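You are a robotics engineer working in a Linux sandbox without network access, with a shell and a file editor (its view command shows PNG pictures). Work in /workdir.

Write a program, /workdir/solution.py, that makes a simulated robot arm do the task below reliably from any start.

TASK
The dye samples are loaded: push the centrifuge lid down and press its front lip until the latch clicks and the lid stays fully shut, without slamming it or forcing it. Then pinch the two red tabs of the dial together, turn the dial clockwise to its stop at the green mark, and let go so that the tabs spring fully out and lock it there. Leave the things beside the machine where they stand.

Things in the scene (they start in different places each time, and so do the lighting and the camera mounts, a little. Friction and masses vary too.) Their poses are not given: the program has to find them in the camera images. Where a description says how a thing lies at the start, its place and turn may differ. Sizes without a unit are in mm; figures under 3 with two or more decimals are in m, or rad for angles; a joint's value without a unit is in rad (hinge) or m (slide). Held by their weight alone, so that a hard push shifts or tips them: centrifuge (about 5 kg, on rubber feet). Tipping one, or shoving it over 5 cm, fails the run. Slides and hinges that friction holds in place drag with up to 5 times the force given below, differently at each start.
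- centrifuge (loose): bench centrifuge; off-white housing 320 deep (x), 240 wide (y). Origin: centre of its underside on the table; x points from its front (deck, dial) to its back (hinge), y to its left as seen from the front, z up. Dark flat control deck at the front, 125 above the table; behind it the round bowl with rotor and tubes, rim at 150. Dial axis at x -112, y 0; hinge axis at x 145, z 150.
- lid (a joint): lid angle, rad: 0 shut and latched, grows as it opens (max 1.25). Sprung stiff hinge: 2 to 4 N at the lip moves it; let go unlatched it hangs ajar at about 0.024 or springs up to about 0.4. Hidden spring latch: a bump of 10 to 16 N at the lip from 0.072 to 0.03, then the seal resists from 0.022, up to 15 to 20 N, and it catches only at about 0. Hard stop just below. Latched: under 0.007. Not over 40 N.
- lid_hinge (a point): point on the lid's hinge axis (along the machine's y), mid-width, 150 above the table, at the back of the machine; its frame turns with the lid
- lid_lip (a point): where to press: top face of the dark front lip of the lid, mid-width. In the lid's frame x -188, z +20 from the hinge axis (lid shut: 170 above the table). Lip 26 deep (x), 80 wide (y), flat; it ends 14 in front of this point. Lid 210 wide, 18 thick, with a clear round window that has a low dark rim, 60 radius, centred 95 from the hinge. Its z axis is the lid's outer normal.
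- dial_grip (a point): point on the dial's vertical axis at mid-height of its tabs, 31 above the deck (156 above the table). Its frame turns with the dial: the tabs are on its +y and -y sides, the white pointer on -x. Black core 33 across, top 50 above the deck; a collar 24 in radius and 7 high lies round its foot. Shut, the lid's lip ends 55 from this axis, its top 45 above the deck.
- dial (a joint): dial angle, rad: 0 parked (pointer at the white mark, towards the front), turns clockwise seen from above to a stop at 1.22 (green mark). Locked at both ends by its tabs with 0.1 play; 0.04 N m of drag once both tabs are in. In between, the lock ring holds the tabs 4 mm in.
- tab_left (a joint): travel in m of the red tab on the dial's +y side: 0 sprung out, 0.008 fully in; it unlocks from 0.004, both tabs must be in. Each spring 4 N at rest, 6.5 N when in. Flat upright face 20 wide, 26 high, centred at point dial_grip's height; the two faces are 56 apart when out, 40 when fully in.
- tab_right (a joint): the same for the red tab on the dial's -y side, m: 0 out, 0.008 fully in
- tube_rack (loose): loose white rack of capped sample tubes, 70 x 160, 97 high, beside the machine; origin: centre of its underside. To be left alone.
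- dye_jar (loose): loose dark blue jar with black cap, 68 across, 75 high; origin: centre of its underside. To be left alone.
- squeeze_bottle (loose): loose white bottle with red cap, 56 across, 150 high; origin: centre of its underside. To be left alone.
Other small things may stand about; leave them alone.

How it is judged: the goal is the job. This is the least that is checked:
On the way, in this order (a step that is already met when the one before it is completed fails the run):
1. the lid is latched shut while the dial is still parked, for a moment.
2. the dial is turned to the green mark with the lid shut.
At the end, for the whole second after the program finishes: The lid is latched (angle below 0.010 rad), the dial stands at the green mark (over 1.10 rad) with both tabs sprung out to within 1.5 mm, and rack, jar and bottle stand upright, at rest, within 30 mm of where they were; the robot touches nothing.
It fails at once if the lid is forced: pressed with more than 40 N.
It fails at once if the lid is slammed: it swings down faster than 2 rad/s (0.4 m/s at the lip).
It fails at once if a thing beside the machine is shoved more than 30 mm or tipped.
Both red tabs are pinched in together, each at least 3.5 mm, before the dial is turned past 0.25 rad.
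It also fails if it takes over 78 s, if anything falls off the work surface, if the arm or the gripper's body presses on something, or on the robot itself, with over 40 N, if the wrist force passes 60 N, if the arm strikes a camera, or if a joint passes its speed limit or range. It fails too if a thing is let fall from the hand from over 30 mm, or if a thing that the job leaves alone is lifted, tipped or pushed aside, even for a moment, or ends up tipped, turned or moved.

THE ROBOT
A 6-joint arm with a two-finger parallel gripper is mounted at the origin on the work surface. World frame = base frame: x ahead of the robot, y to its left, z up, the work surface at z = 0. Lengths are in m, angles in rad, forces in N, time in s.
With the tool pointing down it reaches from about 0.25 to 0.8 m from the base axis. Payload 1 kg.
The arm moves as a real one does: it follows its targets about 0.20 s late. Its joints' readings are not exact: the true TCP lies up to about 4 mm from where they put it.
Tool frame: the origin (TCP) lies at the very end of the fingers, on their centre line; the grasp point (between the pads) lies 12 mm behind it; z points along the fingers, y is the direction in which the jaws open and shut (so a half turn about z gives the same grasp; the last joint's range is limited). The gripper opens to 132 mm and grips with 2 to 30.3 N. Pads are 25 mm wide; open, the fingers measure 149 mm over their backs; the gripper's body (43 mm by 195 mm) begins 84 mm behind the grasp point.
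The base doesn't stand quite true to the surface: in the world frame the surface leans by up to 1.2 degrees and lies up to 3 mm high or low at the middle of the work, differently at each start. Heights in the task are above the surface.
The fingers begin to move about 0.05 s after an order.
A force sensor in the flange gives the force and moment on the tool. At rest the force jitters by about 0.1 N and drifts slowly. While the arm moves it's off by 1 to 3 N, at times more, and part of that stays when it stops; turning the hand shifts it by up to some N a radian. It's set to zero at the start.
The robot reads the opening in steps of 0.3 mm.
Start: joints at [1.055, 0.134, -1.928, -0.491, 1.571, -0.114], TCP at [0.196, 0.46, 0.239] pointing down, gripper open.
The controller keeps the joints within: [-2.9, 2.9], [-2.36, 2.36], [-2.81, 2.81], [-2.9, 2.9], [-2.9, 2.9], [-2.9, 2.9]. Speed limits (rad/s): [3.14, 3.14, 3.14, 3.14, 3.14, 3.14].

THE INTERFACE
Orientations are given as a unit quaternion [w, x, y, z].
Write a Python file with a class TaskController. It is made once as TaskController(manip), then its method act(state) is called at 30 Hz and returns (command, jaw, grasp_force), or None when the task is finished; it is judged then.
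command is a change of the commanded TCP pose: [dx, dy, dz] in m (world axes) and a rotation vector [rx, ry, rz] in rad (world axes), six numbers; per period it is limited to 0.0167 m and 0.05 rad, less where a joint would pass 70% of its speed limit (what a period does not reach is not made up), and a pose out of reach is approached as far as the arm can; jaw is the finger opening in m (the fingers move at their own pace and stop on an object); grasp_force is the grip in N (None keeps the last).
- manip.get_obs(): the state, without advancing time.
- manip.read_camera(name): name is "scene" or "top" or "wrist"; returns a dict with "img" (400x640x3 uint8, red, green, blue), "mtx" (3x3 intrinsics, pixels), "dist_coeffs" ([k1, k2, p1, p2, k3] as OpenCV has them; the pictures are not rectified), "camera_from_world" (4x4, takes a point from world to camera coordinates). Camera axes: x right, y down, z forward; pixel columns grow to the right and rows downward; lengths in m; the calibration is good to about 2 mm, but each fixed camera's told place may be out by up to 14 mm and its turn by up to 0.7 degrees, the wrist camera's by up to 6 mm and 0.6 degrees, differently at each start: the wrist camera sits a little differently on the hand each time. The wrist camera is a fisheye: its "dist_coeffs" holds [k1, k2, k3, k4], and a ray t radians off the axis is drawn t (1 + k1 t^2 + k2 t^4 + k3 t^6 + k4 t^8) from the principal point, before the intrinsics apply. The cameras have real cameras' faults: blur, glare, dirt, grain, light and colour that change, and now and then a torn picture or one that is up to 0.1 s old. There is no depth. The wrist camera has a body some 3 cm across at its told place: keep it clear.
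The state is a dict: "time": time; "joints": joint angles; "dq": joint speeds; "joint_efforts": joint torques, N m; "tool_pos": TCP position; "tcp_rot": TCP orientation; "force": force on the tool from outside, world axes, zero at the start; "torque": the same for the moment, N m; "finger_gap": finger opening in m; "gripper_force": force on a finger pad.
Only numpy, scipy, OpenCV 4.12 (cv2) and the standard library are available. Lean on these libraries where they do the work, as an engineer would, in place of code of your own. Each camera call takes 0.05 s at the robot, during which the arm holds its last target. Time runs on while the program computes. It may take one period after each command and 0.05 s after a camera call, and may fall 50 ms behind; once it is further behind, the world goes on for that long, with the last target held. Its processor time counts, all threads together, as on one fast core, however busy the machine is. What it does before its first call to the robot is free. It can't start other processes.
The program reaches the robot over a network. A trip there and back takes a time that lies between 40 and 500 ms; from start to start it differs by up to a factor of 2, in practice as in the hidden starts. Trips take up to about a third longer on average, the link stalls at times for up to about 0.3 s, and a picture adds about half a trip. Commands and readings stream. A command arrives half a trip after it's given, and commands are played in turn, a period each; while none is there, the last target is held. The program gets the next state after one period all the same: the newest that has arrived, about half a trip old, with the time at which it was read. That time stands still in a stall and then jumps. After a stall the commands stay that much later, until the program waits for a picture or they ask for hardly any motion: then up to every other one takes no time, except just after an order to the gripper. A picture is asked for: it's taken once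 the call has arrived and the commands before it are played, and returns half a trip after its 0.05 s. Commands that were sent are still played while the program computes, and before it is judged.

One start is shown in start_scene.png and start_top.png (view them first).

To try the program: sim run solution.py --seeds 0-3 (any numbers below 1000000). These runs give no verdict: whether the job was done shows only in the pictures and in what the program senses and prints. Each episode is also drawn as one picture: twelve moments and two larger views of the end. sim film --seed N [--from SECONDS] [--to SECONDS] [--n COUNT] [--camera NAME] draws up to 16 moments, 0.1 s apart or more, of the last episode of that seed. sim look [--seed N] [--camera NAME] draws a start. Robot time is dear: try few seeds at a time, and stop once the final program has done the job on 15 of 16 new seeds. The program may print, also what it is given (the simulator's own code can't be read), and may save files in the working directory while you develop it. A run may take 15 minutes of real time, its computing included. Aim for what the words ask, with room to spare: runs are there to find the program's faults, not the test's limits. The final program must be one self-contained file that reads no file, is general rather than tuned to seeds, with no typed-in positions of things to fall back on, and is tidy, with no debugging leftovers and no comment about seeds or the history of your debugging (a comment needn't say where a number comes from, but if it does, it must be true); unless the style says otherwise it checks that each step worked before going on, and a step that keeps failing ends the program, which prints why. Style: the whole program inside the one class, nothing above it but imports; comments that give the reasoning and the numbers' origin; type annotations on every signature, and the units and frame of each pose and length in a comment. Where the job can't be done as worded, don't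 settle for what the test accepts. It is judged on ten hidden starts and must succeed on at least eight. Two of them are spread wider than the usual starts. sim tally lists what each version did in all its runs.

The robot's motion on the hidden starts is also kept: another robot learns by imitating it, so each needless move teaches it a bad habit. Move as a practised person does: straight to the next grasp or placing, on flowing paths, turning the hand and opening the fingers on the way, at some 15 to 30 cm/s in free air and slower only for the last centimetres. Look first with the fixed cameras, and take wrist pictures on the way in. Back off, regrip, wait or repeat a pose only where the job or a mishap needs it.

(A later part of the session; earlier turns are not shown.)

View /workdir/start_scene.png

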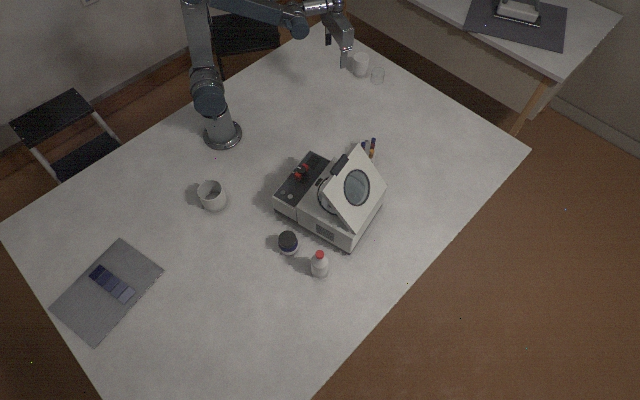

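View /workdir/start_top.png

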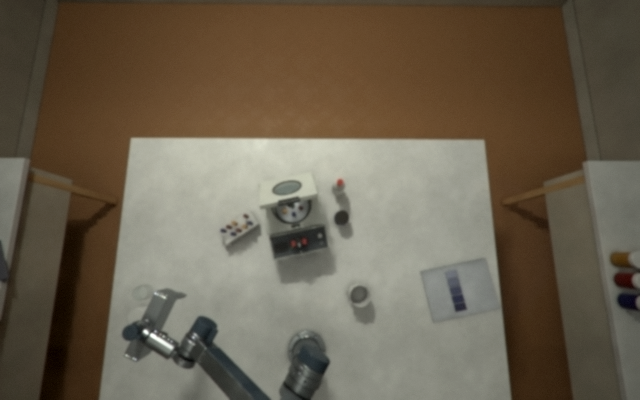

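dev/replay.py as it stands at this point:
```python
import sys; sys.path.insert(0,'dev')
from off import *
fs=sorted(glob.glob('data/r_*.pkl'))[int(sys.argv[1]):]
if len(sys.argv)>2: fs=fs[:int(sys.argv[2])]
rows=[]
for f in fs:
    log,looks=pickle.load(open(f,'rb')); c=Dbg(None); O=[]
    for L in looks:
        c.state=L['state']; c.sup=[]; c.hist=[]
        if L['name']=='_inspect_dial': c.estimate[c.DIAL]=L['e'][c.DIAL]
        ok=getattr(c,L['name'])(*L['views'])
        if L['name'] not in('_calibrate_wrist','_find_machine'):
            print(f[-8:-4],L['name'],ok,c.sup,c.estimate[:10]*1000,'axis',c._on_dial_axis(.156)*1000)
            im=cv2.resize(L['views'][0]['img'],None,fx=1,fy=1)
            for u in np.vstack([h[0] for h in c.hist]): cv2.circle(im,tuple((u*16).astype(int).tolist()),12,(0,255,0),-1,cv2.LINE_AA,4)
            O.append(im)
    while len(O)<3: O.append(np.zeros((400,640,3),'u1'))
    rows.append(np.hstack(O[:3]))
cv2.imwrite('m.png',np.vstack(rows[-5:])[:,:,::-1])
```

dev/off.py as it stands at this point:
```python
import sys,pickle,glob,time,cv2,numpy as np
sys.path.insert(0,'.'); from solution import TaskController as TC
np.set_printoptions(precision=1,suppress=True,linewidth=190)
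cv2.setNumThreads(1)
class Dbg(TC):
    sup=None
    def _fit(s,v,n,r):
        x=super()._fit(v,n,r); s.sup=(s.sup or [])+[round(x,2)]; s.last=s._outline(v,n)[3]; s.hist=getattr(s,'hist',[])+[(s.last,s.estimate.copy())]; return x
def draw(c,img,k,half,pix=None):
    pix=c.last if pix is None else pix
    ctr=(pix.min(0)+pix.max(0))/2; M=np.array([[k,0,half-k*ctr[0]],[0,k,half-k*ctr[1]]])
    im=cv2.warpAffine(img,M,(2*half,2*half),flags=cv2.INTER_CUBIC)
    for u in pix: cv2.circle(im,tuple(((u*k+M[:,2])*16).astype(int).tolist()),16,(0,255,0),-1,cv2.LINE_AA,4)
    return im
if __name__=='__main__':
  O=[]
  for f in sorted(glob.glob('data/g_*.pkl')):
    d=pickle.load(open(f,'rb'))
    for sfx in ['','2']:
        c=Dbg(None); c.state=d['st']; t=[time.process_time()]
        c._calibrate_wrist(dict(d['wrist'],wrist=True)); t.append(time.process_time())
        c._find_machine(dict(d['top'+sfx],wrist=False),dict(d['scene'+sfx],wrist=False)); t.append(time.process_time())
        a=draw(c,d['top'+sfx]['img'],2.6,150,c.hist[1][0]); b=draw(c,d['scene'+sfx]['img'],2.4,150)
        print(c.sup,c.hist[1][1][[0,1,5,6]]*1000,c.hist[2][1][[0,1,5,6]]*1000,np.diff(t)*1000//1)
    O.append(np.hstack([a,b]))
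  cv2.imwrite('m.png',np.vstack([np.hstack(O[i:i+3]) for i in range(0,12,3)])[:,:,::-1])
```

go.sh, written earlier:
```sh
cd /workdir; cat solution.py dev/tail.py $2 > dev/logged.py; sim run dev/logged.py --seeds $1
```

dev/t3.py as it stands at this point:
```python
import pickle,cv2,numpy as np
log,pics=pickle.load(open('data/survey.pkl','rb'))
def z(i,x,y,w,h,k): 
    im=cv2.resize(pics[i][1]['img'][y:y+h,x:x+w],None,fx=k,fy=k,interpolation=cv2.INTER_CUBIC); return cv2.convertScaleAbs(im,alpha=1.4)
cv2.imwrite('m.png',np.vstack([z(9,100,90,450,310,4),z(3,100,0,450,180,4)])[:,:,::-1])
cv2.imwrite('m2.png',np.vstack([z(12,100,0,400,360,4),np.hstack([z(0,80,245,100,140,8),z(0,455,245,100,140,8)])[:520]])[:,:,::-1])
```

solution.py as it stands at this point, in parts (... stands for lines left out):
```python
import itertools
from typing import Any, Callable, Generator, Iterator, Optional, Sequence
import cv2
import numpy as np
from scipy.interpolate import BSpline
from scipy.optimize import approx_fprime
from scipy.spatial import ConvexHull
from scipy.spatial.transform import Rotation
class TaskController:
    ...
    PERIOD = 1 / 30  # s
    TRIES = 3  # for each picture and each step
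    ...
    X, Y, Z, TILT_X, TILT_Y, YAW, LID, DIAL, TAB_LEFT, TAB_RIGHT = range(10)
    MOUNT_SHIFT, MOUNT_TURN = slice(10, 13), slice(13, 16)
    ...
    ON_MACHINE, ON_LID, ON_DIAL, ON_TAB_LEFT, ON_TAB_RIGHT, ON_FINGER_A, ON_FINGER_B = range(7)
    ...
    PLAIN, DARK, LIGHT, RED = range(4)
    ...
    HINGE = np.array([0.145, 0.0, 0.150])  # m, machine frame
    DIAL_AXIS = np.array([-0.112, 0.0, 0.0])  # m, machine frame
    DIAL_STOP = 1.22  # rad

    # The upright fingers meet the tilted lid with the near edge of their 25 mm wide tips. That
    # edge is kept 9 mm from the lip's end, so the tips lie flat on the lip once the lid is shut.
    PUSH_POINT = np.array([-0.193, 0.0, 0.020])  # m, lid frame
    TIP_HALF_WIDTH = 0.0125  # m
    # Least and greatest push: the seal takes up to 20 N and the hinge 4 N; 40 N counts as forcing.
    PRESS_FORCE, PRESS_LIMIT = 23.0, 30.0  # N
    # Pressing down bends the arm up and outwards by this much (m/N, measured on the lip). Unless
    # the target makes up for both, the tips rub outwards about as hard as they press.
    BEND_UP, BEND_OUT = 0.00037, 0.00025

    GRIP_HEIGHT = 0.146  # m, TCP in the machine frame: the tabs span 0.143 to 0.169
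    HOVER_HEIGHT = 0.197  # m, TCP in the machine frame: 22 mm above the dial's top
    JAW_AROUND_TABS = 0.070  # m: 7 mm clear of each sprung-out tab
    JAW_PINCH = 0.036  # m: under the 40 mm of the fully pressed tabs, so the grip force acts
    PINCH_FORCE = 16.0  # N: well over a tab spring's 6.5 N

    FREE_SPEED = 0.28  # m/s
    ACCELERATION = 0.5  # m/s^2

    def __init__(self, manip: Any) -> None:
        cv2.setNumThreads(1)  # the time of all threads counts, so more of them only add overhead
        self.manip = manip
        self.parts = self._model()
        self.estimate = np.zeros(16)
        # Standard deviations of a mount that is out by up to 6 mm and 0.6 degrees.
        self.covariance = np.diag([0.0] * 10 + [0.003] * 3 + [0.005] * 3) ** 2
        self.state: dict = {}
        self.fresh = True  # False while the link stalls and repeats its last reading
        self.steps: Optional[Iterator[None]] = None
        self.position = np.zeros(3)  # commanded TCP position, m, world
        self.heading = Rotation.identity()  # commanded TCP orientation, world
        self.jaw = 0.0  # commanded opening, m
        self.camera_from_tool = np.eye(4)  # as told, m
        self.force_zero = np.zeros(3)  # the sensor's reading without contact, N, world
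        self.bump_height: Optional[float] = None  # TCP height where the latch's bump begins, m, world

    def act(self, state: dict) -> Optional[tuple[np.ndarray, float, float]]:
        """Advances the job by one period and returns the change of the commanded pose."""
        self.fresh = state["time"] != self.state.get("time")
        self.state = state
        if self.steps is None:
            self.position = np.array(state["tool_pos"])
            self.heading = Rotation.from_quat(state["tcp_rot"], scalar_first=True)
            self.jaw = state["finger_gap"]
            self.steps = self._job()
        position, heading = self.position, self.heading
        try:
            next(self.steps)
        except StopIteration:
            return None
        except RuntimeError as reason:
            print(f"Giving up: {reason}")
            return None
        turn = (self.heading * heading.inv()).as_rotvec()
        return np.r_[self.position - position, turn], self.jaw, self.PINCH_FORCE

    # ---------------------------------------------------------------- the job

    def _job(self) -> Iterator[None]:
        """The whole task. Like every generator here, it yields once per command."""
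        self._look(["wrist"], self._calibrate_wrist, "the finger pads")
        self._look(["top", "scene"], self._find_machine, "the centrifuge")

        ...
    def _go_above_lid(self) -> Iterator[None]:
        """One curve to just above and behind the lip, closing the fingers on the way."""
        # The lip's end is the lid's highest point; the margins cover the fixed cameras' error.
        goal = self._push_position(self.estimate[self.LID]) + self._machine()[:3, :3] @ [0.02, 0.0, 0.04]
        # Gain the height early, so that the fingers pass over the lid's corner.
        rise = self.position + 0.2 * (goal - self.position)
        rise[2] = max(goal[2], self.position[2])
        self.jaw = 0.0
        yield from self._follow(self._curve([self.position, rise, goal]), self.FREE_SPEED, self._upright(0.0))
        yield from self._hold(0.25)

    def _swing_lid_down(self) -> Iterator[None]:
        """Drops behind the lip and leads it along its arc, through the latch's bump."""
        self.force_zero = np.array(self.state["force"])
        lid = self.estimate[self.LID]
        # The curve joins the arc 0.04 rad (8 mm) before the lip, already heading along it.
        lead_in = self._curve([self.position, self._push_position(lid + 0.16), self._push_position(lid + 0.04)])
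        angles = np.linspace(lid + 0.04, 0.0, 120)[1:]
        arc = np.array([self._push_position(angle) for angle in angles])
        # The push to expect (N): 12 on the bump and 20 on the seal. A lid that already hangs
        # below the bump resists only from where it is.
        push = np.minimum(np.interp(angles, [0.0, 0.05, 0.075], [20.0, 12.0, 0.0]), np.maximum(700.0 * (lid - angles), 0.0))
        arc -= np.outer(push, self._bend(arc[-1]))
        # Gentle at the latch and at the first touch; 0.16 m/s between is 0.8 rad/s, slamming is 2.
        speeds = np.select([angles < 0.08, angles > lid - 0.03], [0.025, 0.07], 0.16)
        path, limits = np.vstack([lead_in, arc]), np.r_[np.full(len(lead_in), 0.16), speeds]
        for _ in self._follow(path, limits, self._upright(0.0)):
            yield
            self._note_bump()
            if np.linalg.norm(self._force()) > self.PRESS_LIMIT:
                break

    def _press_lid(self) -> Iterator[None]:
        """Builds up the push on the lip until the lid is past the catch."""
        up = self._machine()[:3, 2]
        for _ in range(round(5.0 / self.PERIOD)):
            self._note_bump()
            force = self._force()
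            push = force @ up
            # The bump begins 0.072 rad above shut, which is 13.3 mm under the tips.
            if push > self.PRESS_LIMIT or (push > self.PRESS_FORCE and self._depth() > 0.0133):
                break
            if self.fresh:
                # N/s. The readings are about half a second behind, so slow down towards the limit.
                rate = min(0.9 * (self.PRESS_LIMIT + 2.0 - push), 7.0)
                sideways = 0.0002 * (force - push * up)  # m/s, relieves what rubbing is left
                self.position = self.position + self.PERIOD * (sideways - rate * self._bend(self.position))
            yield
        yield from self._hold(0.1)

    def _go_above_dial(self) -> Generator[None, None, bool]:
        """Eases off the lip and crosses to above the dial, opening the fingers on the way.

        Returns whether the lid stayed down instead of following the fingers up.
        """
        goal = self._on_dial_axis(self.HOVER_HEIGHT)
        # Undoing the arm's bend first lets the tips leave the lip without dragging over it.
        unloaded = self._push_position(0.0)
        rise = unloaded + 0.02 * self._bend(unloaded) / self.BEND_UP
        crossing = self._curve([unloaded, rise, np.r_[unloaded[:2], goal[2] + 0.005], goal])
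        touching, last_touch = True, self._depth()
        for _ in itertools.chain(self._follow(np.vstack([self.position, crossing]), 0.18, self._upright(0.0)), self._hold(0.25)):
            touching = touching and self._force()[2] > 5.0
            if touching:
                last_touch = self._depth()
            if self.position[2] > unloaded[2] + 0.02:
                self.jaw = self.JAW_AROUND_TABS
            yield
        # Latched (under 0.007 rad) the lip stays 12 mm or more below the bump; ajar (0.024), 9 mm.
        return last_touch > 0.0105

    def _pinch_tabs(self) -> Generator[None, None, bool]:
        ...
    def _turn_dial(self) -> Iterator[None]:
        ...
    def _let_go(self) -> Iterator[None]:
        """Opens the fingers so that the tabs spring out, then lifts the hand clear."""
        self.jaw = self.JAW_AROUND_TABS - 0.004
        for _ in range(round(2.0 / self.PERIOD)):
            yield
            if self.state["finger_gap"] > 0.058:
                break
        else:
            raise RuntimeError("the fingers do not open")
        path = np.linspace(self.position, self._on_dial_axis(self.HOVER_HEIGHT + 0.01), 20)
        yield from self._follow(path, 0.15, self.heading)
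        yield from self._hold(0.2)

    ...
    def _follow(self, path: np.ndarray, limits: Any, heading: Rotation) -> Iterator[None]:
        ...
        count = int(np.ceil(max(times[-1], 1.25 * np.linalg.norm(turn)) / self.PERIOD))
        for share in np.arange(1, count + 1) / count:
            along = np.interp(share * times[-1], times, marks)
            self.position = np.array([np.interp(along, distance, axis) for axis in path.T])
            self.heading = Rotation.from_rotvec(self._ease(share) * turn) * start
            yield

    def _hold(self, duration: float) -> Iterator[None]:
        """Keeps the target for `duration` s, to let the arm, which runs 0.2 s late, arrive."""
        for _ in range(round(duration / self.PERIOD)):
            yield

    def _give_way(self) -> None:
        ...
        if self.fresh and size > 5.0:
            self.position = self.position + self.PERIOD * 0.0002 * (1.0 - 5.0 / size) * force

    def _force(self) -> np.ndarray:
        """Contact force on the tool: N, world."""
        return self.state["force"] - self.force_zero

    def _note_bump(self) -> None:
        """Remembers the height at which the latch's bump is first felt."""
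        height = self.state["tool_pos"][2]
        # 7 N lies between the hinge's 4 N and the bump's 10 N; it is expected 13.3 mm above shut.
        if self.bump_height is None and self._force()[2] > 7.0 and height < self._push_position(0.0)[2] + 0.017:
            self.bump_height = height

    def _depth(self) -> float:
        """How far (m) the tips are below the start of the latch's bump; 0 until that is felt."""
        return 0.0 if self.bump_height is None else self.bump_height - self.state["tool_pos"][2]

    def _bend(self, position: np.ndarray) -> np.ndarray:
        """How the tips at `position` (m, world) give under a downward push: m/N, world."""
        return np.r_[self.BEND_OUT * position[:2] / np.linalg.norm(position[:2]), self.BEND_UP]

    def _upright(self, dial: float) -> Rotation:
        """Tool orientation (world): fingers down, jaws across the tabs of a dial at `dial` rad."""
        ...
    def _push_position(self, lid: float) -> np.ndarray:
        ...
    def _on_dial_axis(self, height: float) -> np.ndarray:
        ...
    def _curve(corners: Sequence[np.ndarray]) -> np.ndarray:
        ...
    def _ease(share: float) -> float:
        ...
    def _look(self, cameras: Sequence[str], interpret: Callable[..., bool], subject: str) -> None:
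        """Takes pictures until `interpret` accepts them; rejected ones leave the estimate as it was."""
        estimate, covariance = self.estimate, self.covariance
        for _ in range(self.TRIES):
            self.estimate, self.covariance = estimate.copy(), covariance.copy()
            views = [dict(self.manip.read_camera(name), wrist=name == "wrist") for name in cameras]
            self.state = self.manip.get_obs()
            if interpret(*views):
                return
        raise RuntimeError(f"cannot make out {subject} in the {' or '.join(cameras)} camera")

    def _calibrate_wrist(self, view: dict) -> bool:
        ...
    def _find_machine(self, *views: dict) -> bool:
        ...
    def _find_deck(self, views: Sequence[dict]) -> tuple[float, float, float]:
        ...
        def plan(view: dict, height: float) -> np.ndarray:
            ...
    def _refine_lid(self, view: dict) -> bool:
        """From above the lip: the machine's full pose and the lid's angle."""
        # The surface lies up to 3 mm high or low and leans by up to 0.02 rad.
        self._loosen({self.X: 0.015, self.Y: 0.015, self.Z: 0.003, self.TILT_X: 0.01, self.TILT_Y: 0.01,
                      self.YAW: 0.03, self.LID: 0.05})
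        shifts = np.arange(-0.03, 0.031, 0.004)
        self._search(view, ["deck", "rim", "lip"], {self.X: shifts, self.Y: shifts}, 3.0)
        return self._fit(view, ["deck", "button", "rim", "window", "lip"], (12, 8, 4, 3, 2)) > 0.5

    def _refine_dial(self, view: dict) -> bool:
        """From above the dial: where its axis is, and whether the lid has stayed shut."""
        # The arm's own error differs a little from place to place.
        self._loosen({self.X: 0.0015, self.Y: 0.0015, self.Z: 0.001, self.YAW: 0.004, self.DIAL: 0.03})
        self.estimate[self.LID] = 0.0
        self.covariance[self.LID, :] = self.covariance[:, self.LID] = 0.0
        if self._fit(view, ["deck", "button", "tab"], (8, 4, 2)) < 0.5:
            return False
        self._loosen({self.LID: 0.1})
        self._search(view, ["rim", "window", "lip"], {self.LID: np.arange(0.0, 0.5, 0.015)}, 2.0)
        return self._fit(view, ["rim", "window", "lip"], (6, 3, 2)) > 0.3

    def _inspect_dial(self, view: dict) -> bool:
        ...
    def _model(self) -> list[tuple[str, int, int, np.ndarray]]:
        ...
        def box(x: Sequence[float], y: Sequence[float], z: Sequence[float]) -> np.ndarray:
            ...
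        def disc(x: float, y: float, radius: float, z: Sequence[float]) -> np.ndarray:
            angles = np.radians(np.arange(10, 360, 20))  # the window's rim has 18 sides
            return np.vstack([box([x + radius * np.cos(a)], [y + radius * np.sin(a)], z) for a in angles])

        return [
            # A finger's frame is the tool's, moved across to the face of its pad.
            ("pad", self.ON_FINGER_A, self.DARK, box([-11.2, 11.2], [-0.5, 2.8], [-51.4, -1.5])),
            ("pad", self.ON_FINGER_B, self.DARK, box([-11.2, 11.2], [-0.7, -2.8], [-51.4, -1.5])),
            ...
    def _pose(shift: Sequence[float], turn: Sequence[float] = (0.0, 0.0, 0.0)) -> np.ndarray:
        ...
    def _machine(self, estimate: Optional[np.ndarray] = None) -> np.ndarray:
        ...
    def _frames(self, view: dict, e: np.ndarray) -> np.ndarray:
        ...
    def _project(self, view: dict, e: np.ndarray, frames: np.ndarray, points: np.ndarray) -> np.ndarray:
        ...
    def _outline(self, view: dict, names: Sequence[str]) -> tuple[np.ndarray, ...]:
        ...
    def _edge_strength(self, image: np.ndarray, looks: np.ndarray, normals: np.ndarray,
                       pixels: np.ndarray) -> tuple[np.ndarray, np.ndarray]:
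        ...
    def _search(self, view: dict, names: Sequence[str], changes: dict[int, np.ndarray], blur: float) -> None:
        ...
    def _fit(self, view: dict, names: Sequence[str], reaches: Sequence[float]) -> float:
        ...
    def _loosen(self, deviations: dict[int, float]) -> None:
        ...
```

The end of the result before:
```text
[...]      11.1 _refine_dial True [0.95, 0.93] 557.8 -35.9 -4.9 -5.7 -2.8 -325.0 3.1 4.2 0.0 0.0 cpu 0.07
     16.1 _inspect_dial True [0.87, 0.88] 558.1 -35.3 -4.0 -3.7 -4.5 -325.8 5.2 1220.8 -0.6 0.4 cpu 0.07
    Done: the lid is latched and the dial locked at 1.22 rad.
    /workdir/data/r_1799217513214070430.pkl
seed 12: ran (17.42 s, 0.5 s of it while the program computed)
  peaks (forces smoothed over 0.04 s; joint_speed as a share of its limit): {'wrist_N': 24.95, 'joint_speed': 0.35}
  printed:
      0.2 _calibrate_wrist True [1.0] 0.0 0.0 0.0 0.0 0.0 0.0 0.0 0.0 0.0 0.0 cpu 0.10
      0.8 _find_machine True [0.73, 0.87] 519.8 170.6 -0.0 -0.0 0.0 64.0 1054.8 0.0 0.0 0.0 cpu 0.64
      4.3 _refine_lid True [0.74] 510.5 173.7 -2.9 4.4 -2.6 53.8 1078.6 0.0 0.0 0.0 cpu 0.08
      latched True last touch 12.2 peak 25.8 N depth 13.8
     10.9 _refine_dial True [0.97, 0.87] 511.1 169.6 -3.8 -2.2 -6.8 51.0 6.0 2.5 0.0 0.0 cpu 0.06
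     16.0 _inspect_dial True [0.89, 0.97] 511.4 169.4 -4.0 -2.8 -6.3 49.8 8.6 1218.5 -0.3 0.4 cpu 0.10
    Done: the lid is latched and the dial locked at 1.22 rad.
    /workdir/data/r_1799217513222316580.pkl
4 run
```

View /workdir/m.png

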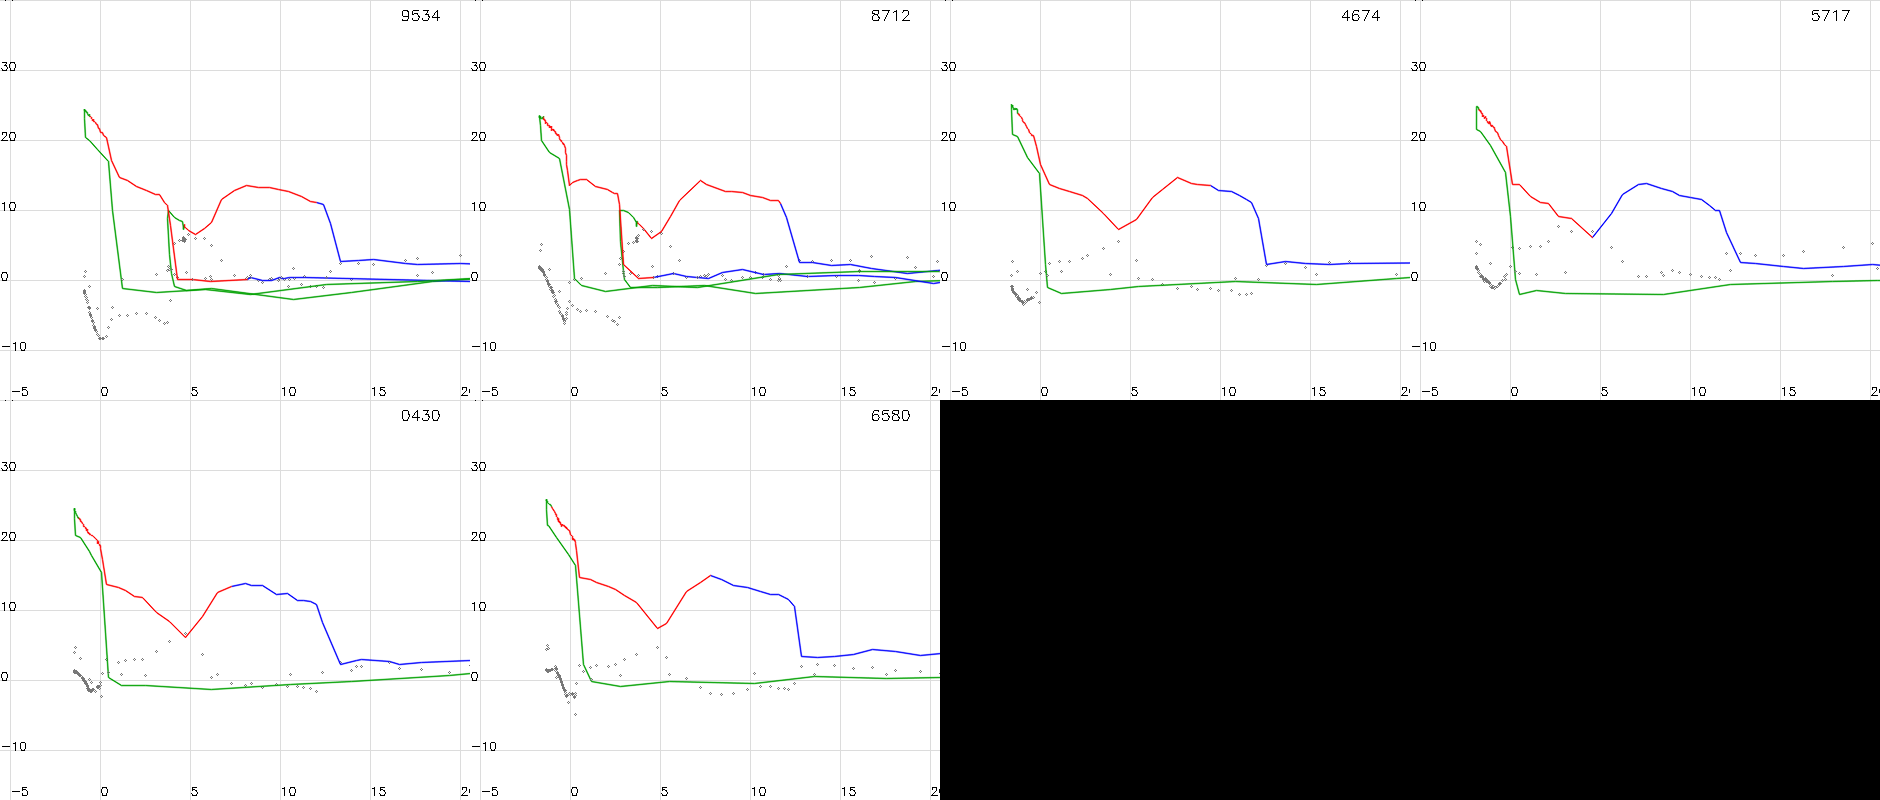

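```bash
cd /workdir; cat > dev/dial.py <<'E'
import sys,pickle,glob,numpy as np
from scipy.spatial.transform import Rotation as R
np.set_printoptions(precision=1,suppress=True,linewidth=190)
for f in sorted(glob.glob('data/r_*.pkl'))[int(sys.argv[1]):]:
    log,looks=pickle.load(open(f,'rb')); T=[l for l in log if l[0]=='_turn_dial']
    if not T: continue
    G=[l for l in log if l[0]=='_let_go']; free=[l[3]['force'] for l in G if l[3]['finger_gap']>.062]; fz=np.mean(free,0)
    r=R.from_quat(T[0][2]); k=6
    tz=np.array([l[3]['torque'][2] for l in T+G[:8]]); tz-=tz[:3].mean()
    ts=np.array([l[3]['time'] for l in log]); 
    ph={}
    for l in log: ph[l[0]]=ph.get(l[0],0)+1/30
    print(f[-8:-4],'pinch F(tool)',r.inv().apply(T[k][3]['force']-T[k][4]),'end F',r.inv().apply(T[-1][3]['force']-fz),'gap %.1f-%.1f'%(min(l[3]['finger_gap'] for l in T[3:])*1e3,max(l[3]['finger_gap'] for l in T[3:])*1e3),'drag %.2f max %.2f'%(np.median(tz[15:45]),tz.max()),'shift',(T[-1][1]-T[0][1])*1e3,'stalls',(np.diff(ts)==0).sum(),np.array(list(ph.values())))
E
python3 dev/dial.py 0; python3 dev/replay.py -5 >/dev/null
```

View /workdir/m.png

```text
4116 pinch F(tool) [ -8.3   1.  -10.6] end F [ -2.8  -3.9 -10.8] gap 39.6-39.6 drag 0.09 max 0.41 shift [-1.5 -0.1  0. ] stalls 1 [3.4 2.5 3.2 1.2 1.2 2.  1.2 0. ]
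0374 pinch F(tool) [-5.6  1.4 -7.6] end F [-1.8  0.4 -7.6] gap 39.3-39.6 drag 0.17 max 0.55 shift [-1.3 -0.2  1.8] stalls 4 [3.3 2.6 0.6 1.2 1.4 2.1 1.2 0. ]
8777 pinch F(tool) [-5.5  5.1 -6.5] end F [ -3.7   3.8 -10. ] gap 39.3-39.3 drag 0.17 max 0.46 shift [-1.1 -0.6  1.2] stalls 2 [4.3 3.8 2.1 2.5 1.4 2.  1.2 0. ]
0257 pinch F(tool) [-8.4  3.2 -8.4] end F [ 1.6 -1.1 -5.2] gap 39.3-39.3 drag 0.24 max 0.50 shift [-1.6 -0.3  1.8] stalls 14 [3.3 2.7 2.6 1.3 1.4 2.  1.2 0. ]
4851 pinch F(tool) [ -8.6   4.4 -12.7] end F [6.4 0.1 1.5] gap 39.3-39.6 drag 0.18 max 0.59 shift [-1.5 -0.4  2.1] stalls 11 [3.2 2.9 2.6 1.3 1.3 2.1 1.3 0. ]
2558 pinch F(tool) [ -9.3   8.1 -14.1] end F [ 9.8 -0.3  2.4] gap 39.3-39.6 drag 0.18 max 0.51 shift [-1.3 -0.8  2.1] stalls 7 [5.6 5.2 2.7 3.8 1.4 2.  1.2 0. ]
9534 pinch F(tool) [-6.2  3.5 -9.8] end F [ 8.6 -3.8  0.1] gap 39.3-39.3 drag 0.14 max 0.56 shift [-1.  -0.1  1.5] stalls 13 [4.4 3.9 1.8 2.5 1.4 2.  1.2 0. ]
8712 pinch F(tool) [-4.8 -0.4 -6.5] end F [-2.1 -4.9 -6. ] gap 39.3-39.3 drag 0.03 max 0.53 shift [-0.6  0.3  1. ] stalls 11 [4.2 3.8 2.8 2.5 1.5 2.  1.3 0. ]
4674 pinch F(tool) [ -6.7   3.4 -10.6] end F [10.4 -2.8  4.4] gap 39.3-39.6 drag 0.14 max 0.47 shift [-1.2 -0.2  2.1] stalls 13 [3.3 2.9 1.2 1.3 1.3 2.  1.2 0. ]
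5717 pinch F(tool) [-2.2 -0.6 -3.8] end F [-3.1 -1.4 -6.6] gap 39.3-39.3 drag 0.10 max 0.59 shift [-0.2 -0.1  0.4] stalls 3 [3.1 2.9 1.6 1.3 1.3 2.1 1.2 0. ]
0430 pinch F(tool) [-5.7  3.  -8.3] end F [-0.2  0.2 -6. ] gap 39.3-39.3 drag 0.18 max 0.48 shift [-0.9  0.1  1.3] stalls 13 [3.3 2.8 1.8 1.3 1.4 2.  1.3 0. ]
6580 pinch F(tool) [ -9.    4.8 -12.9] end F [ 9.9 -1.3  2.5] gap 39.3-39.6 drag 0.14 max 0.58 shift [-1.3 -0.7  2.2] stalls 6 [2.8 3.  2.1 1.3 1.4 2.  1.3 0. ]
```

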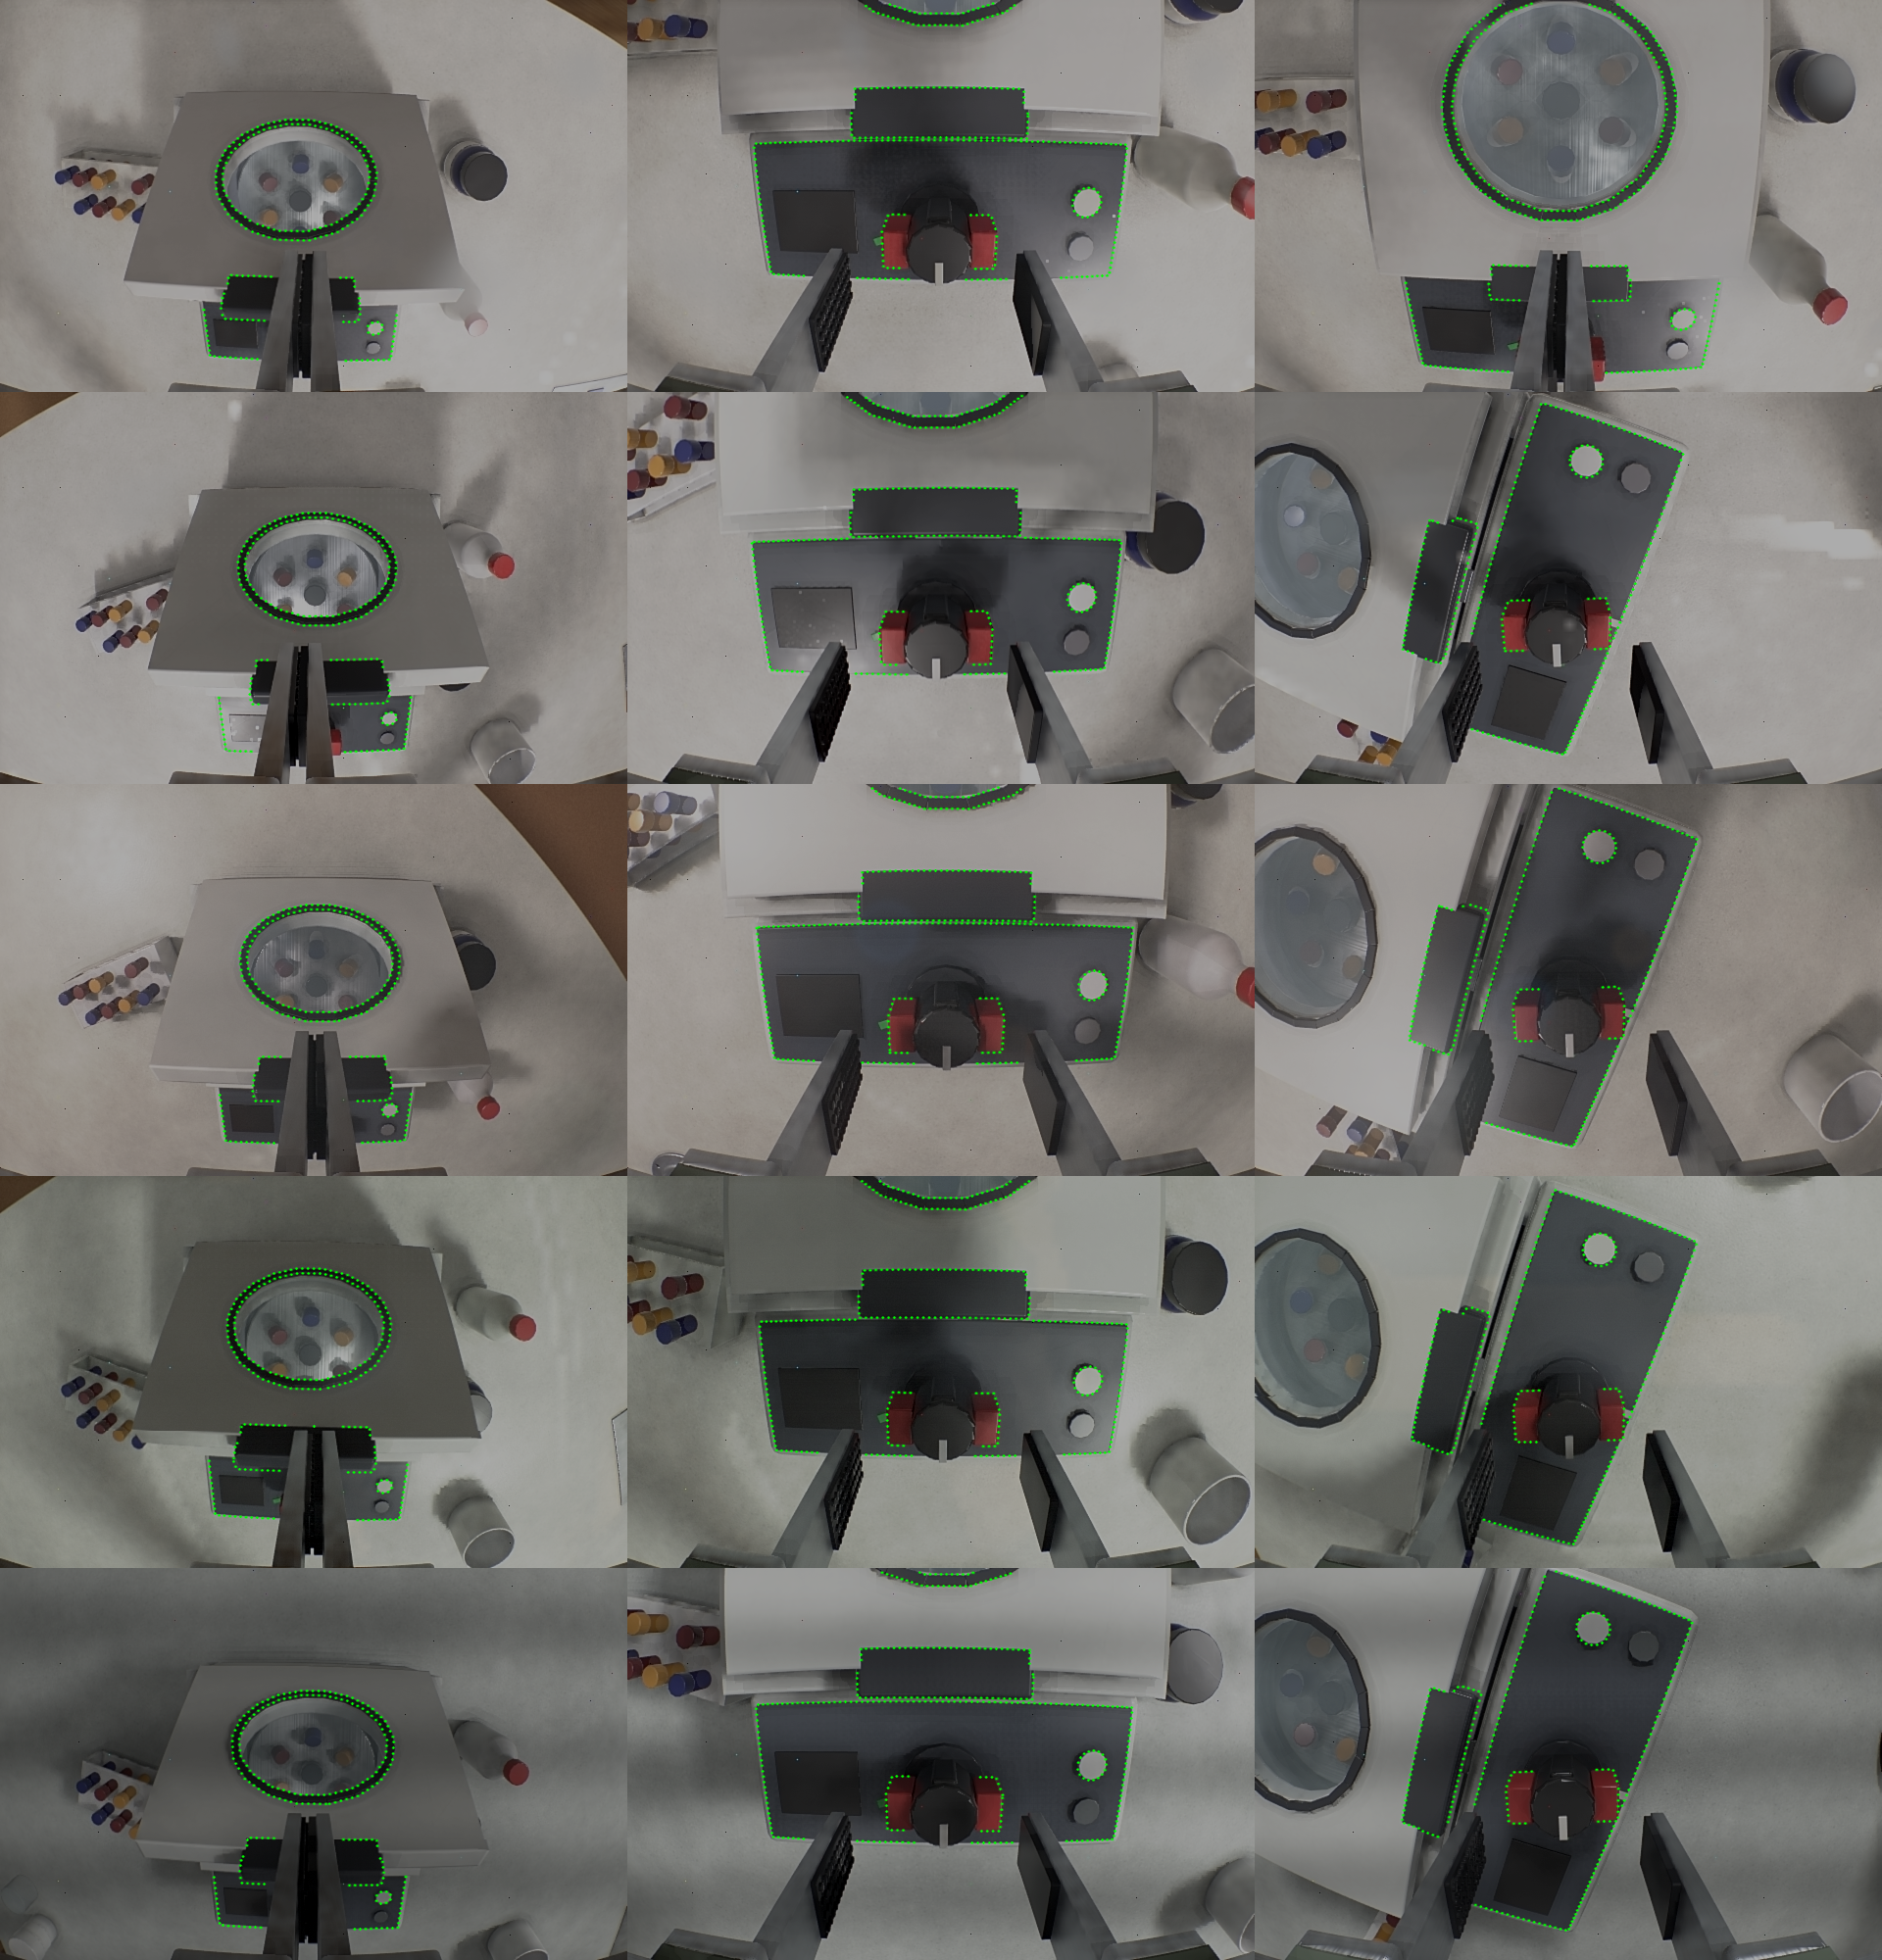

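```bash
cd /workdir; cat > dev/kin.py <<'E'
import pickle,glob,numpy as np
np.set_printoptions(precision=3,suppress=True,linewidth=190)
Q=[];P=[]
for f in sorted(glob.glob('data/r_*.pkl')):
    log,looks=pickle.load(open(f,'rb')); q=np.array([l[3]['joints'] for l in log]); p=np.array([l[3]['tool_pos'] for l in log]); Q.append(q);P.append(p)
    i=q[:,2].argmax(); print(q[i],p[i],np.hypot(*p[i,:2]).round(3),'q6',q[:,5].min().round(2),q[:,5].max().round(2))
Q=np.vstack(Q);P=np.vstack(P); r=P[:,0]*np.cos(Q[:,0])+P[:,1]*np.sin(Q[:,0])
for sg in(1,-1):
    a=Q[:,1];b=Q[:,1]+sg*Q[:,2];A=np.c_[np.sin(a),np.cos(a),np.sin(b),np.cos(b),np.ones(len(a))]
    for y in(r,P[:,2]): c=np.linalg.lstsq(A,y,rcond=None); print(sg,c[0],np.sqrt(c[1]/len(y)))
E
python3 dev/kin.py
```

```text
[-0.173  0.44  -1.135 -0.006  1.571 -0.125] [ 0.643 -0.055  0.362] 0.645 q6 -0.21 1.05
[-0.14   0.43  -1.145 -0.006  1.571 -0.161] [ 0.641 -0.033  0.364] 0.642 q6 -0.26 0.99
[-0.008  0.544 -0.989  0.035  1.571  0.046] [0.676 0.052 0.358] 0.678 q6 -0.15 1.29
[-0.129  0.44  -1.165 -0.036  1.57   0.062] [ 0.644 -0.026  0.352] 0.645 q6 -0.14 1.35
[-0.114  0.391 -1.214 -0.035  1.571  0.082] [ 0.628 -0.015  0.36 ] 0.628 q6 -0.13 1.39
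[ 0.118  0.361 -1.258 -0.049  1.571 -0.139] [0.604 0.129 0.359] 0.618 q6 -0.2 -0.11
[-0.13   0.392 -1.185 -0.007  1.57   0.165] [ 0.628 -0.025  0.368] 0.629 q6 -0.11 1.5
[-0.117  0.355 -1.244 -0.029  1.571  0.116] [ 0.616 -0.015  0.366] 0.616 q6 -0.11 1.4
[ 0.058  0.486 -1.064  0.019  1.571 -0.201] [0.653 0.095 0.363] 0.66 q6 -0.26 0.99
[-0.083  0.472 -1.071  0.026  1.571  0.182] [0.655 0.002 0.368] 0.655 q6 -0.11 1.49
[ 0.058  0.518 -1.006  0.045  1.571 -0.642] [0.663 0.096 0.366] 0.67 q6 -0.9 0.35
[-0.192  0.396 -1.218 -0.044  1.571  0.119] [ 0.627 -0.064  0.356] 0.63 q6 -0.13 1.45
[ 0.192  0.437 -1.119  0.011  1.57   0.127] [0.619 0.178 0.369] 0.644 q6 -0.11 1.46
1 [ 0.022 -0.233 -0.06   0.151  0.69 ] [0.006]
1 [-0.58   0.389  0.052  0.308  0.05 ] [0.006]
-1 [0.364 0.007 0.319 0.007 0.163] [0.002]
-1 [ 0.001  0.368 -0.009  0.336  0.04 ] [0.002]
```

```bash
cd /workdir; python3 - <<'E'
s=open('solution.py').read()
def rep(a,b):
    global s
    assert s.count(a)==1,a
    s=s.replace(a,b)
rep("[-0.5, 2.8]","[0.1, 3.4]"); rep("[-0.7, -2.8]","[-0.1, -2.2]")
rep("self.JAW_AROUND_TABS - 0.004","self.JAW_AROUND_TABS")
a=s.index("    def _note_bump"); b=s.index("    def _depth")
s=s[:a]+'''    def _note_bump(self) -> None:
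        """Finds the height at which the latch's bump begins, from the readings on the way down."""
        if self.bump_height is not None:
            return
        height, expected = self.state["tool_pos"][2], self._push_position(0.0)[2] + self.BUMP_TO_SHUT
        # 7 N lies between the hinge's 4 N and the bump's 10 N.
        if self._force()[2] > 7.0 and height < expected + 0.004:
            # It lies between the last two readings; a stall of the link can leave them far apart.
            self.bump_height = float(np.clip(expected, height, max(height, self.height_before_bump)))
        self.height_before_bump = height

'''+s[b:]
rep('''        self.bump_height: Optional[float] = None  # TCP height where the latch's bump begins, m, world
''','''        self.bump_height: Optional[float] = None  # TCP height where the latch's bump begins, m, world
        self.height_before_bump = np.inf  # latest TCP height above that, m, world
''')
rep('''            # The bump begins 0.072 rad above shut, which is 13.3 mm under the tips.
''','');rep("self._depth() > 0.0133","self._depth() > self.BUMP_TO_SHUT")
rep("    # Least and greatest push","    BUMP_TO_SHUT = 0.0133  # m: the latch's bump begins at 0.072 rad, 185 mm from the hinge\n    # Least and greatest push")
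rep("return last_touch > 0.0105","return last_touch > 0.0107")
rep('''            if np.linalg.norm(self._force()) > self.PRESS_LIMIT:
                break
''','''            if np.linalg.norm(self._force()) > self.PRESS_LIMIT:
                break
        if self.position[2] > arc[-1, 2] + 0.03:
            yield from self._follow(np.linspace(self.position, path[0], 20), 0.16, self.heading)
            raise RuntimeError("something blocks the lid")
''')
rep("unloaded = self._push_position(0.0)\n","unloaded = np.array(self.state[\"tool_pos\"])\n")
rep('''        for _ in itertools.chain(self._follow(np.vstack([self.position, crossing]), 0.18, self._upright(0.0)), self._hold(0.25)):
''','''        move = self._follow(np.vstack([self.position, crossing]), 0.18, self._upright(0.0))
        for _ in itertools.chain(move, self._hold(self.SETTLE)):
''')
s=s.replace("self._hold(0.25)","self._hold(self.SETTLE)").replace("self._hold(0.2)","self._hold(self.SETTLE)")
rep("    ACCELERATION = 0.5  # m/s^2\n","    ACCELERATION = 0.5  # m/s^2\n    SETTLE = 0.25  # s for the arm, which runs 0.2 s late, to arrive\n")
rep('"""Keeps the target for `duration` s, to let the arm, which runs 0.2 s late, arrive."""','"""Keeps the target for `duration` s."""')
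a=s.index("        if self.steps is None:"); b=s.index("    # ---------------------------------------------------------------- the job")
s=s[:a]+'''        if self.steps is None:
            self._adopt_pose()
            self.jaw = state["finger_gap"]
            self.steps = self._job()
        try:
            next(self.steps)
        except StopIteration:
            return None
        except RuntimeError as reason:
            print(f"Giving up: {reason}.")
            return None
        position, heading = self.sent
        self.sent = self.position, self.heading
        turn = (self.heading * heading.inv()).as_rotvec()
        return np.r_[self.position - position, turn], self.jaw, self.PINCH_FORCE

'''+s[b:]
rep("        self.jaw = 0.0  # commanded","        self.sent = self.position, self.heading  # the same, as of the last command\n        self.jaw = 0.0  # commanded")
rep("    def _hold(self",'''    def _adopt_pose(self) -> None:
        """Takes the pose at which the arm rests as the commanded one."""
        self.position = np.array(self.state["tool_pos"])
        self.heading = Rotation.from_quat(self.state["tcp_rot"], scalar_first=True)
        self.sent = self.position, self.heading

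    def _hold(self''')
rep('''            if interpret(*views):
''','''            # The controller drops what it can't reach. That shows as an arm at rest off its target.
            if np.abs(self.state["dq"]).max() < 0.02 and np.linalg.norm(self.state["tool_pos"] - self.position) > 0.006:
                self._adopt_pose()
            if interpret(*views):
''')
rep('''["deck", "button", "tab"], (8, 4, 2)) < 0.5''','''["deck", "button", "tab"], (8, 4, 2)) < 0.4''')
rep('''(12, 8, 4, 3, 2)) > 0.5''','''(12, 8, 4, 3, 2)) > 0.45''')
open('solution.py','w').write(s)
E
cat > dev/mishap.py <<'E'
Logged=TaskController
class TaskController(Logged):
    n=0; k=0
    def _swing_lid_down(s):
        s.n+=1
        for _ in super()._swing_lid_down():
            yield
            if s.n==1 and s.position[2]<s._push_position(0.13)[2]: break
    def _press_lid(s):
        if s.n==1: yield from s._hold(.6)
        else: yield from super()._press_lid()
    def _turn_dial(s):
        s.k+=1
        if s.k==1: s.DIAL_STOP=1.0
        yield from super()._turn_dial()
        s.DIAL_STOP=1.22
E
cat > dev/t6.py <<'E'
import sys; sys.path.insert(0,'dev')
from off import *
for f in sorted(glob.glob('data/r_*.pkl'))[3:]:
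    log,looks=pickle.load(open(f,'rb')); o=[]
    for L in looks[2:]:
        p=[l[1] for l in log if l[3]['time']<L['state']['time']][-1]; o.append('%.1f/%.3f'%(np.linalg.norm(p-L['state']['tool_pos'])*1e3,abs(L['state']['dq']).max()))
    print(o)
# glare picture from the survey
log,pics=pickle.load(open('data/survey.pkl','rb')); c=Dbg(None); c.state=pics[0][2]; c._calibrate_wrist(dict(pics[0][1],wrist=True))
c.estimate[:7]=[.5567,-.053,0,.013,0,-.04,0.005]; c.state=pics[12][2]; c.estimate[7]=1.25; print(c._inspect_dial(dict(pics[12][1],wrist=True)),c.sup,c.estimate*1000)
E
python3 dev/t6.py; sh dev/go.sh 13-14 dev/mishap.py
```

```text
['2.6/0.016', '1.7/0.023', '0.6/0.025']
['2.1/0.014', '0.8/0.013', '1.4/0.053']
['2.0/0.017', '0.6/0.015', '1.1/0.014', '0.3/0.010', '1.2/0.017', '0.9/0.014']
['2.1/0.030', '0.4/0.012', '1.2/0.013', '0.5/0.014', '1.2/0.016', '0.8/0.012', '1.1/0.022']
['2.7/0.027', '0.6/0.015', '1.3/0.014', '1.4/0.038', '1.7/0.027']
['2.5/0.029', '0.6/0.012', '0.9/0.006', '0.9/0.013', '0.9/0.021']
['2.3/0.018', '1.4/0.040', '1.0/0.027']
['2.1/0.016', '0.9/0.010', '1.2/0.028']
['2.4/0.030', '0.6/0.015', '1.1/0.059']
['2.7/0.029', '1.2/0.010', '0.3/0.017']
True [0.98, 0.8, 0.7] [556.8 -53.1   0.2  13.    0.  -42.1   5.   -1.5  -1.1   4.5   0.7   4.5  -2.1  -2.5  -3.6  -3.9]
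seed 13: ran (24.49 s, 0.68 s of it while the program computed)
  peaks (forces smoothed over 0.04 s; joint_speed as a share of its limit): {'wrist_N': 23.26, 'joint_speed': 0.33}
  printed:
      0.2 _calibrate_wrist True [0.97] 0.0 0.0 0.0 0.0 0.0 0.0 0.0 0.0 0.0 0.0 cpu 0.07
      0.6 _find_machine True [0.8, 0.98] 587.0 154.5 -0.0 0.0 0.0 341.7 849.1 0.0 0.0 0.0 cpu 0.88
      4.2 _refine_lid True [0.78] 579.3 150.3 -1.2 6.9 8.3 339.6 848.7 0.0 0.0 0.0 cpu 0.06
      latched False last touch 0.0 peak 3.3 N depth 0.0
      7.8 _refine_dial True [0.96, 0.92] 578.6 149.2 -0.5 7.4 8.9 340.8 221.9 5.5 0.0 0.0 cpu 0.07
    The lid has not latched.
      9.4 _refine_lid True [0.76] 578.5 149.7 -0.7 7.2 10.8 341.2 228.7 5.5 0.0 0.0 cpu 0.09
      latched True last touch 12.6 peak 24.2 N depth 14.1
     14.3 _refine_dial True [0.91, 0.91] 578.0 149.1 -0.3 6.8 11.6 341.7 3.6 1.4 0.0 0.0 cpu 0.09
     18.9 _inspect_dial True [0.88, 1.0] 577.4 148.9 -0.6 7.3 12.6 340.2 5.9 1021.3 2.2 3.4 cpu 0.09
    The dial has not locked: 1.02 rad, tabs 3.4 mm in.
     23.1 _inspect_dial True [0.9, 0.97] 577.1 149.0 -0.8 7.4 13.1 340.0 7.4 1219.3 -0.6 0.8 cpu 0.10
    Done: the lid is latched and the dial locked at 1.22 rad.
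    /workdir/data/r_1799217673849415353.pkl
seed 14: ran (25.67 s, 0.37 s of it while the program computed)
  peaks (forces smoothed over 0.04 s; joint_speed as a share of its limit): {'wrist_N': 23.45, 'joint_speed': 0.33}
  printed:
      0.2 _calibrate_wrist True [1.0] 0.0 0.0 0.0 0.0 0.0 0.0 0.0 0.0 0.0 0.0 cpu 0.08
      0.8 _find_machine True [0.74, 0.85] 605.7 79.1 0.0 0.0 0.0 462.2 990.5 0.0 0.0 0.0 cpu 0.88
      4.5 _refine_lid True [0.8] 608.2 66.3 -2.3 -0.4 -0.1 437.2 996.1 0.0 0.0 0.0 cpu 0.06
      latched False last touch 0.0 peak 2.1 N depth 0.0
      8.4 _refine_dial True [0.95, 0.86] 609.4 63.6 -2.6 -0.8 -4.6 440.4 176.3 1.9 0.0 0.0 cpu 0.09
    The lid has not latched.
      9.9 _refine_lid True [0.8] 609.3 64.3 -2.2 -0.7 -5.1 440.3 173.0 1.9 0.0 0.0 cpu 0.08
      latched True last touch 12.2 peak 24.2 N depth 13.8
     15.1 _refine_dial True [0.91, 0.91] 609.7 63.7 -2.5 -0.3 -5.8 440.1 3.7 1.1 0.0 0.0 cpu 0.08
     20.1 _inspect_dial True [0.93, 0.97] 609.4 63.6 -2.5 -0.6 -4.9 438.9 5.6 1027.2 2.5 3.1 cpu 0.11
    The dial has not locked: 1.03 rad, tabs 3.1 mm in.
     24.3 _inspect_dial True [0.83, 1.0] 609.2 63.7 -2.5 -0.5 -4.6 438.7 6.7 1219.3 -0.3 0.6 cpu 0.08
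    Done: the lid is latched and the dial locked at 1.22 rad.
    /workdir/data/r_1799217678307060836.pkl
seed 13 drawn, picture: /workdir/pics/film_28_13.png
seed 14 drawn, picture: /workdir/pics/film_28_14.png
2 run
```

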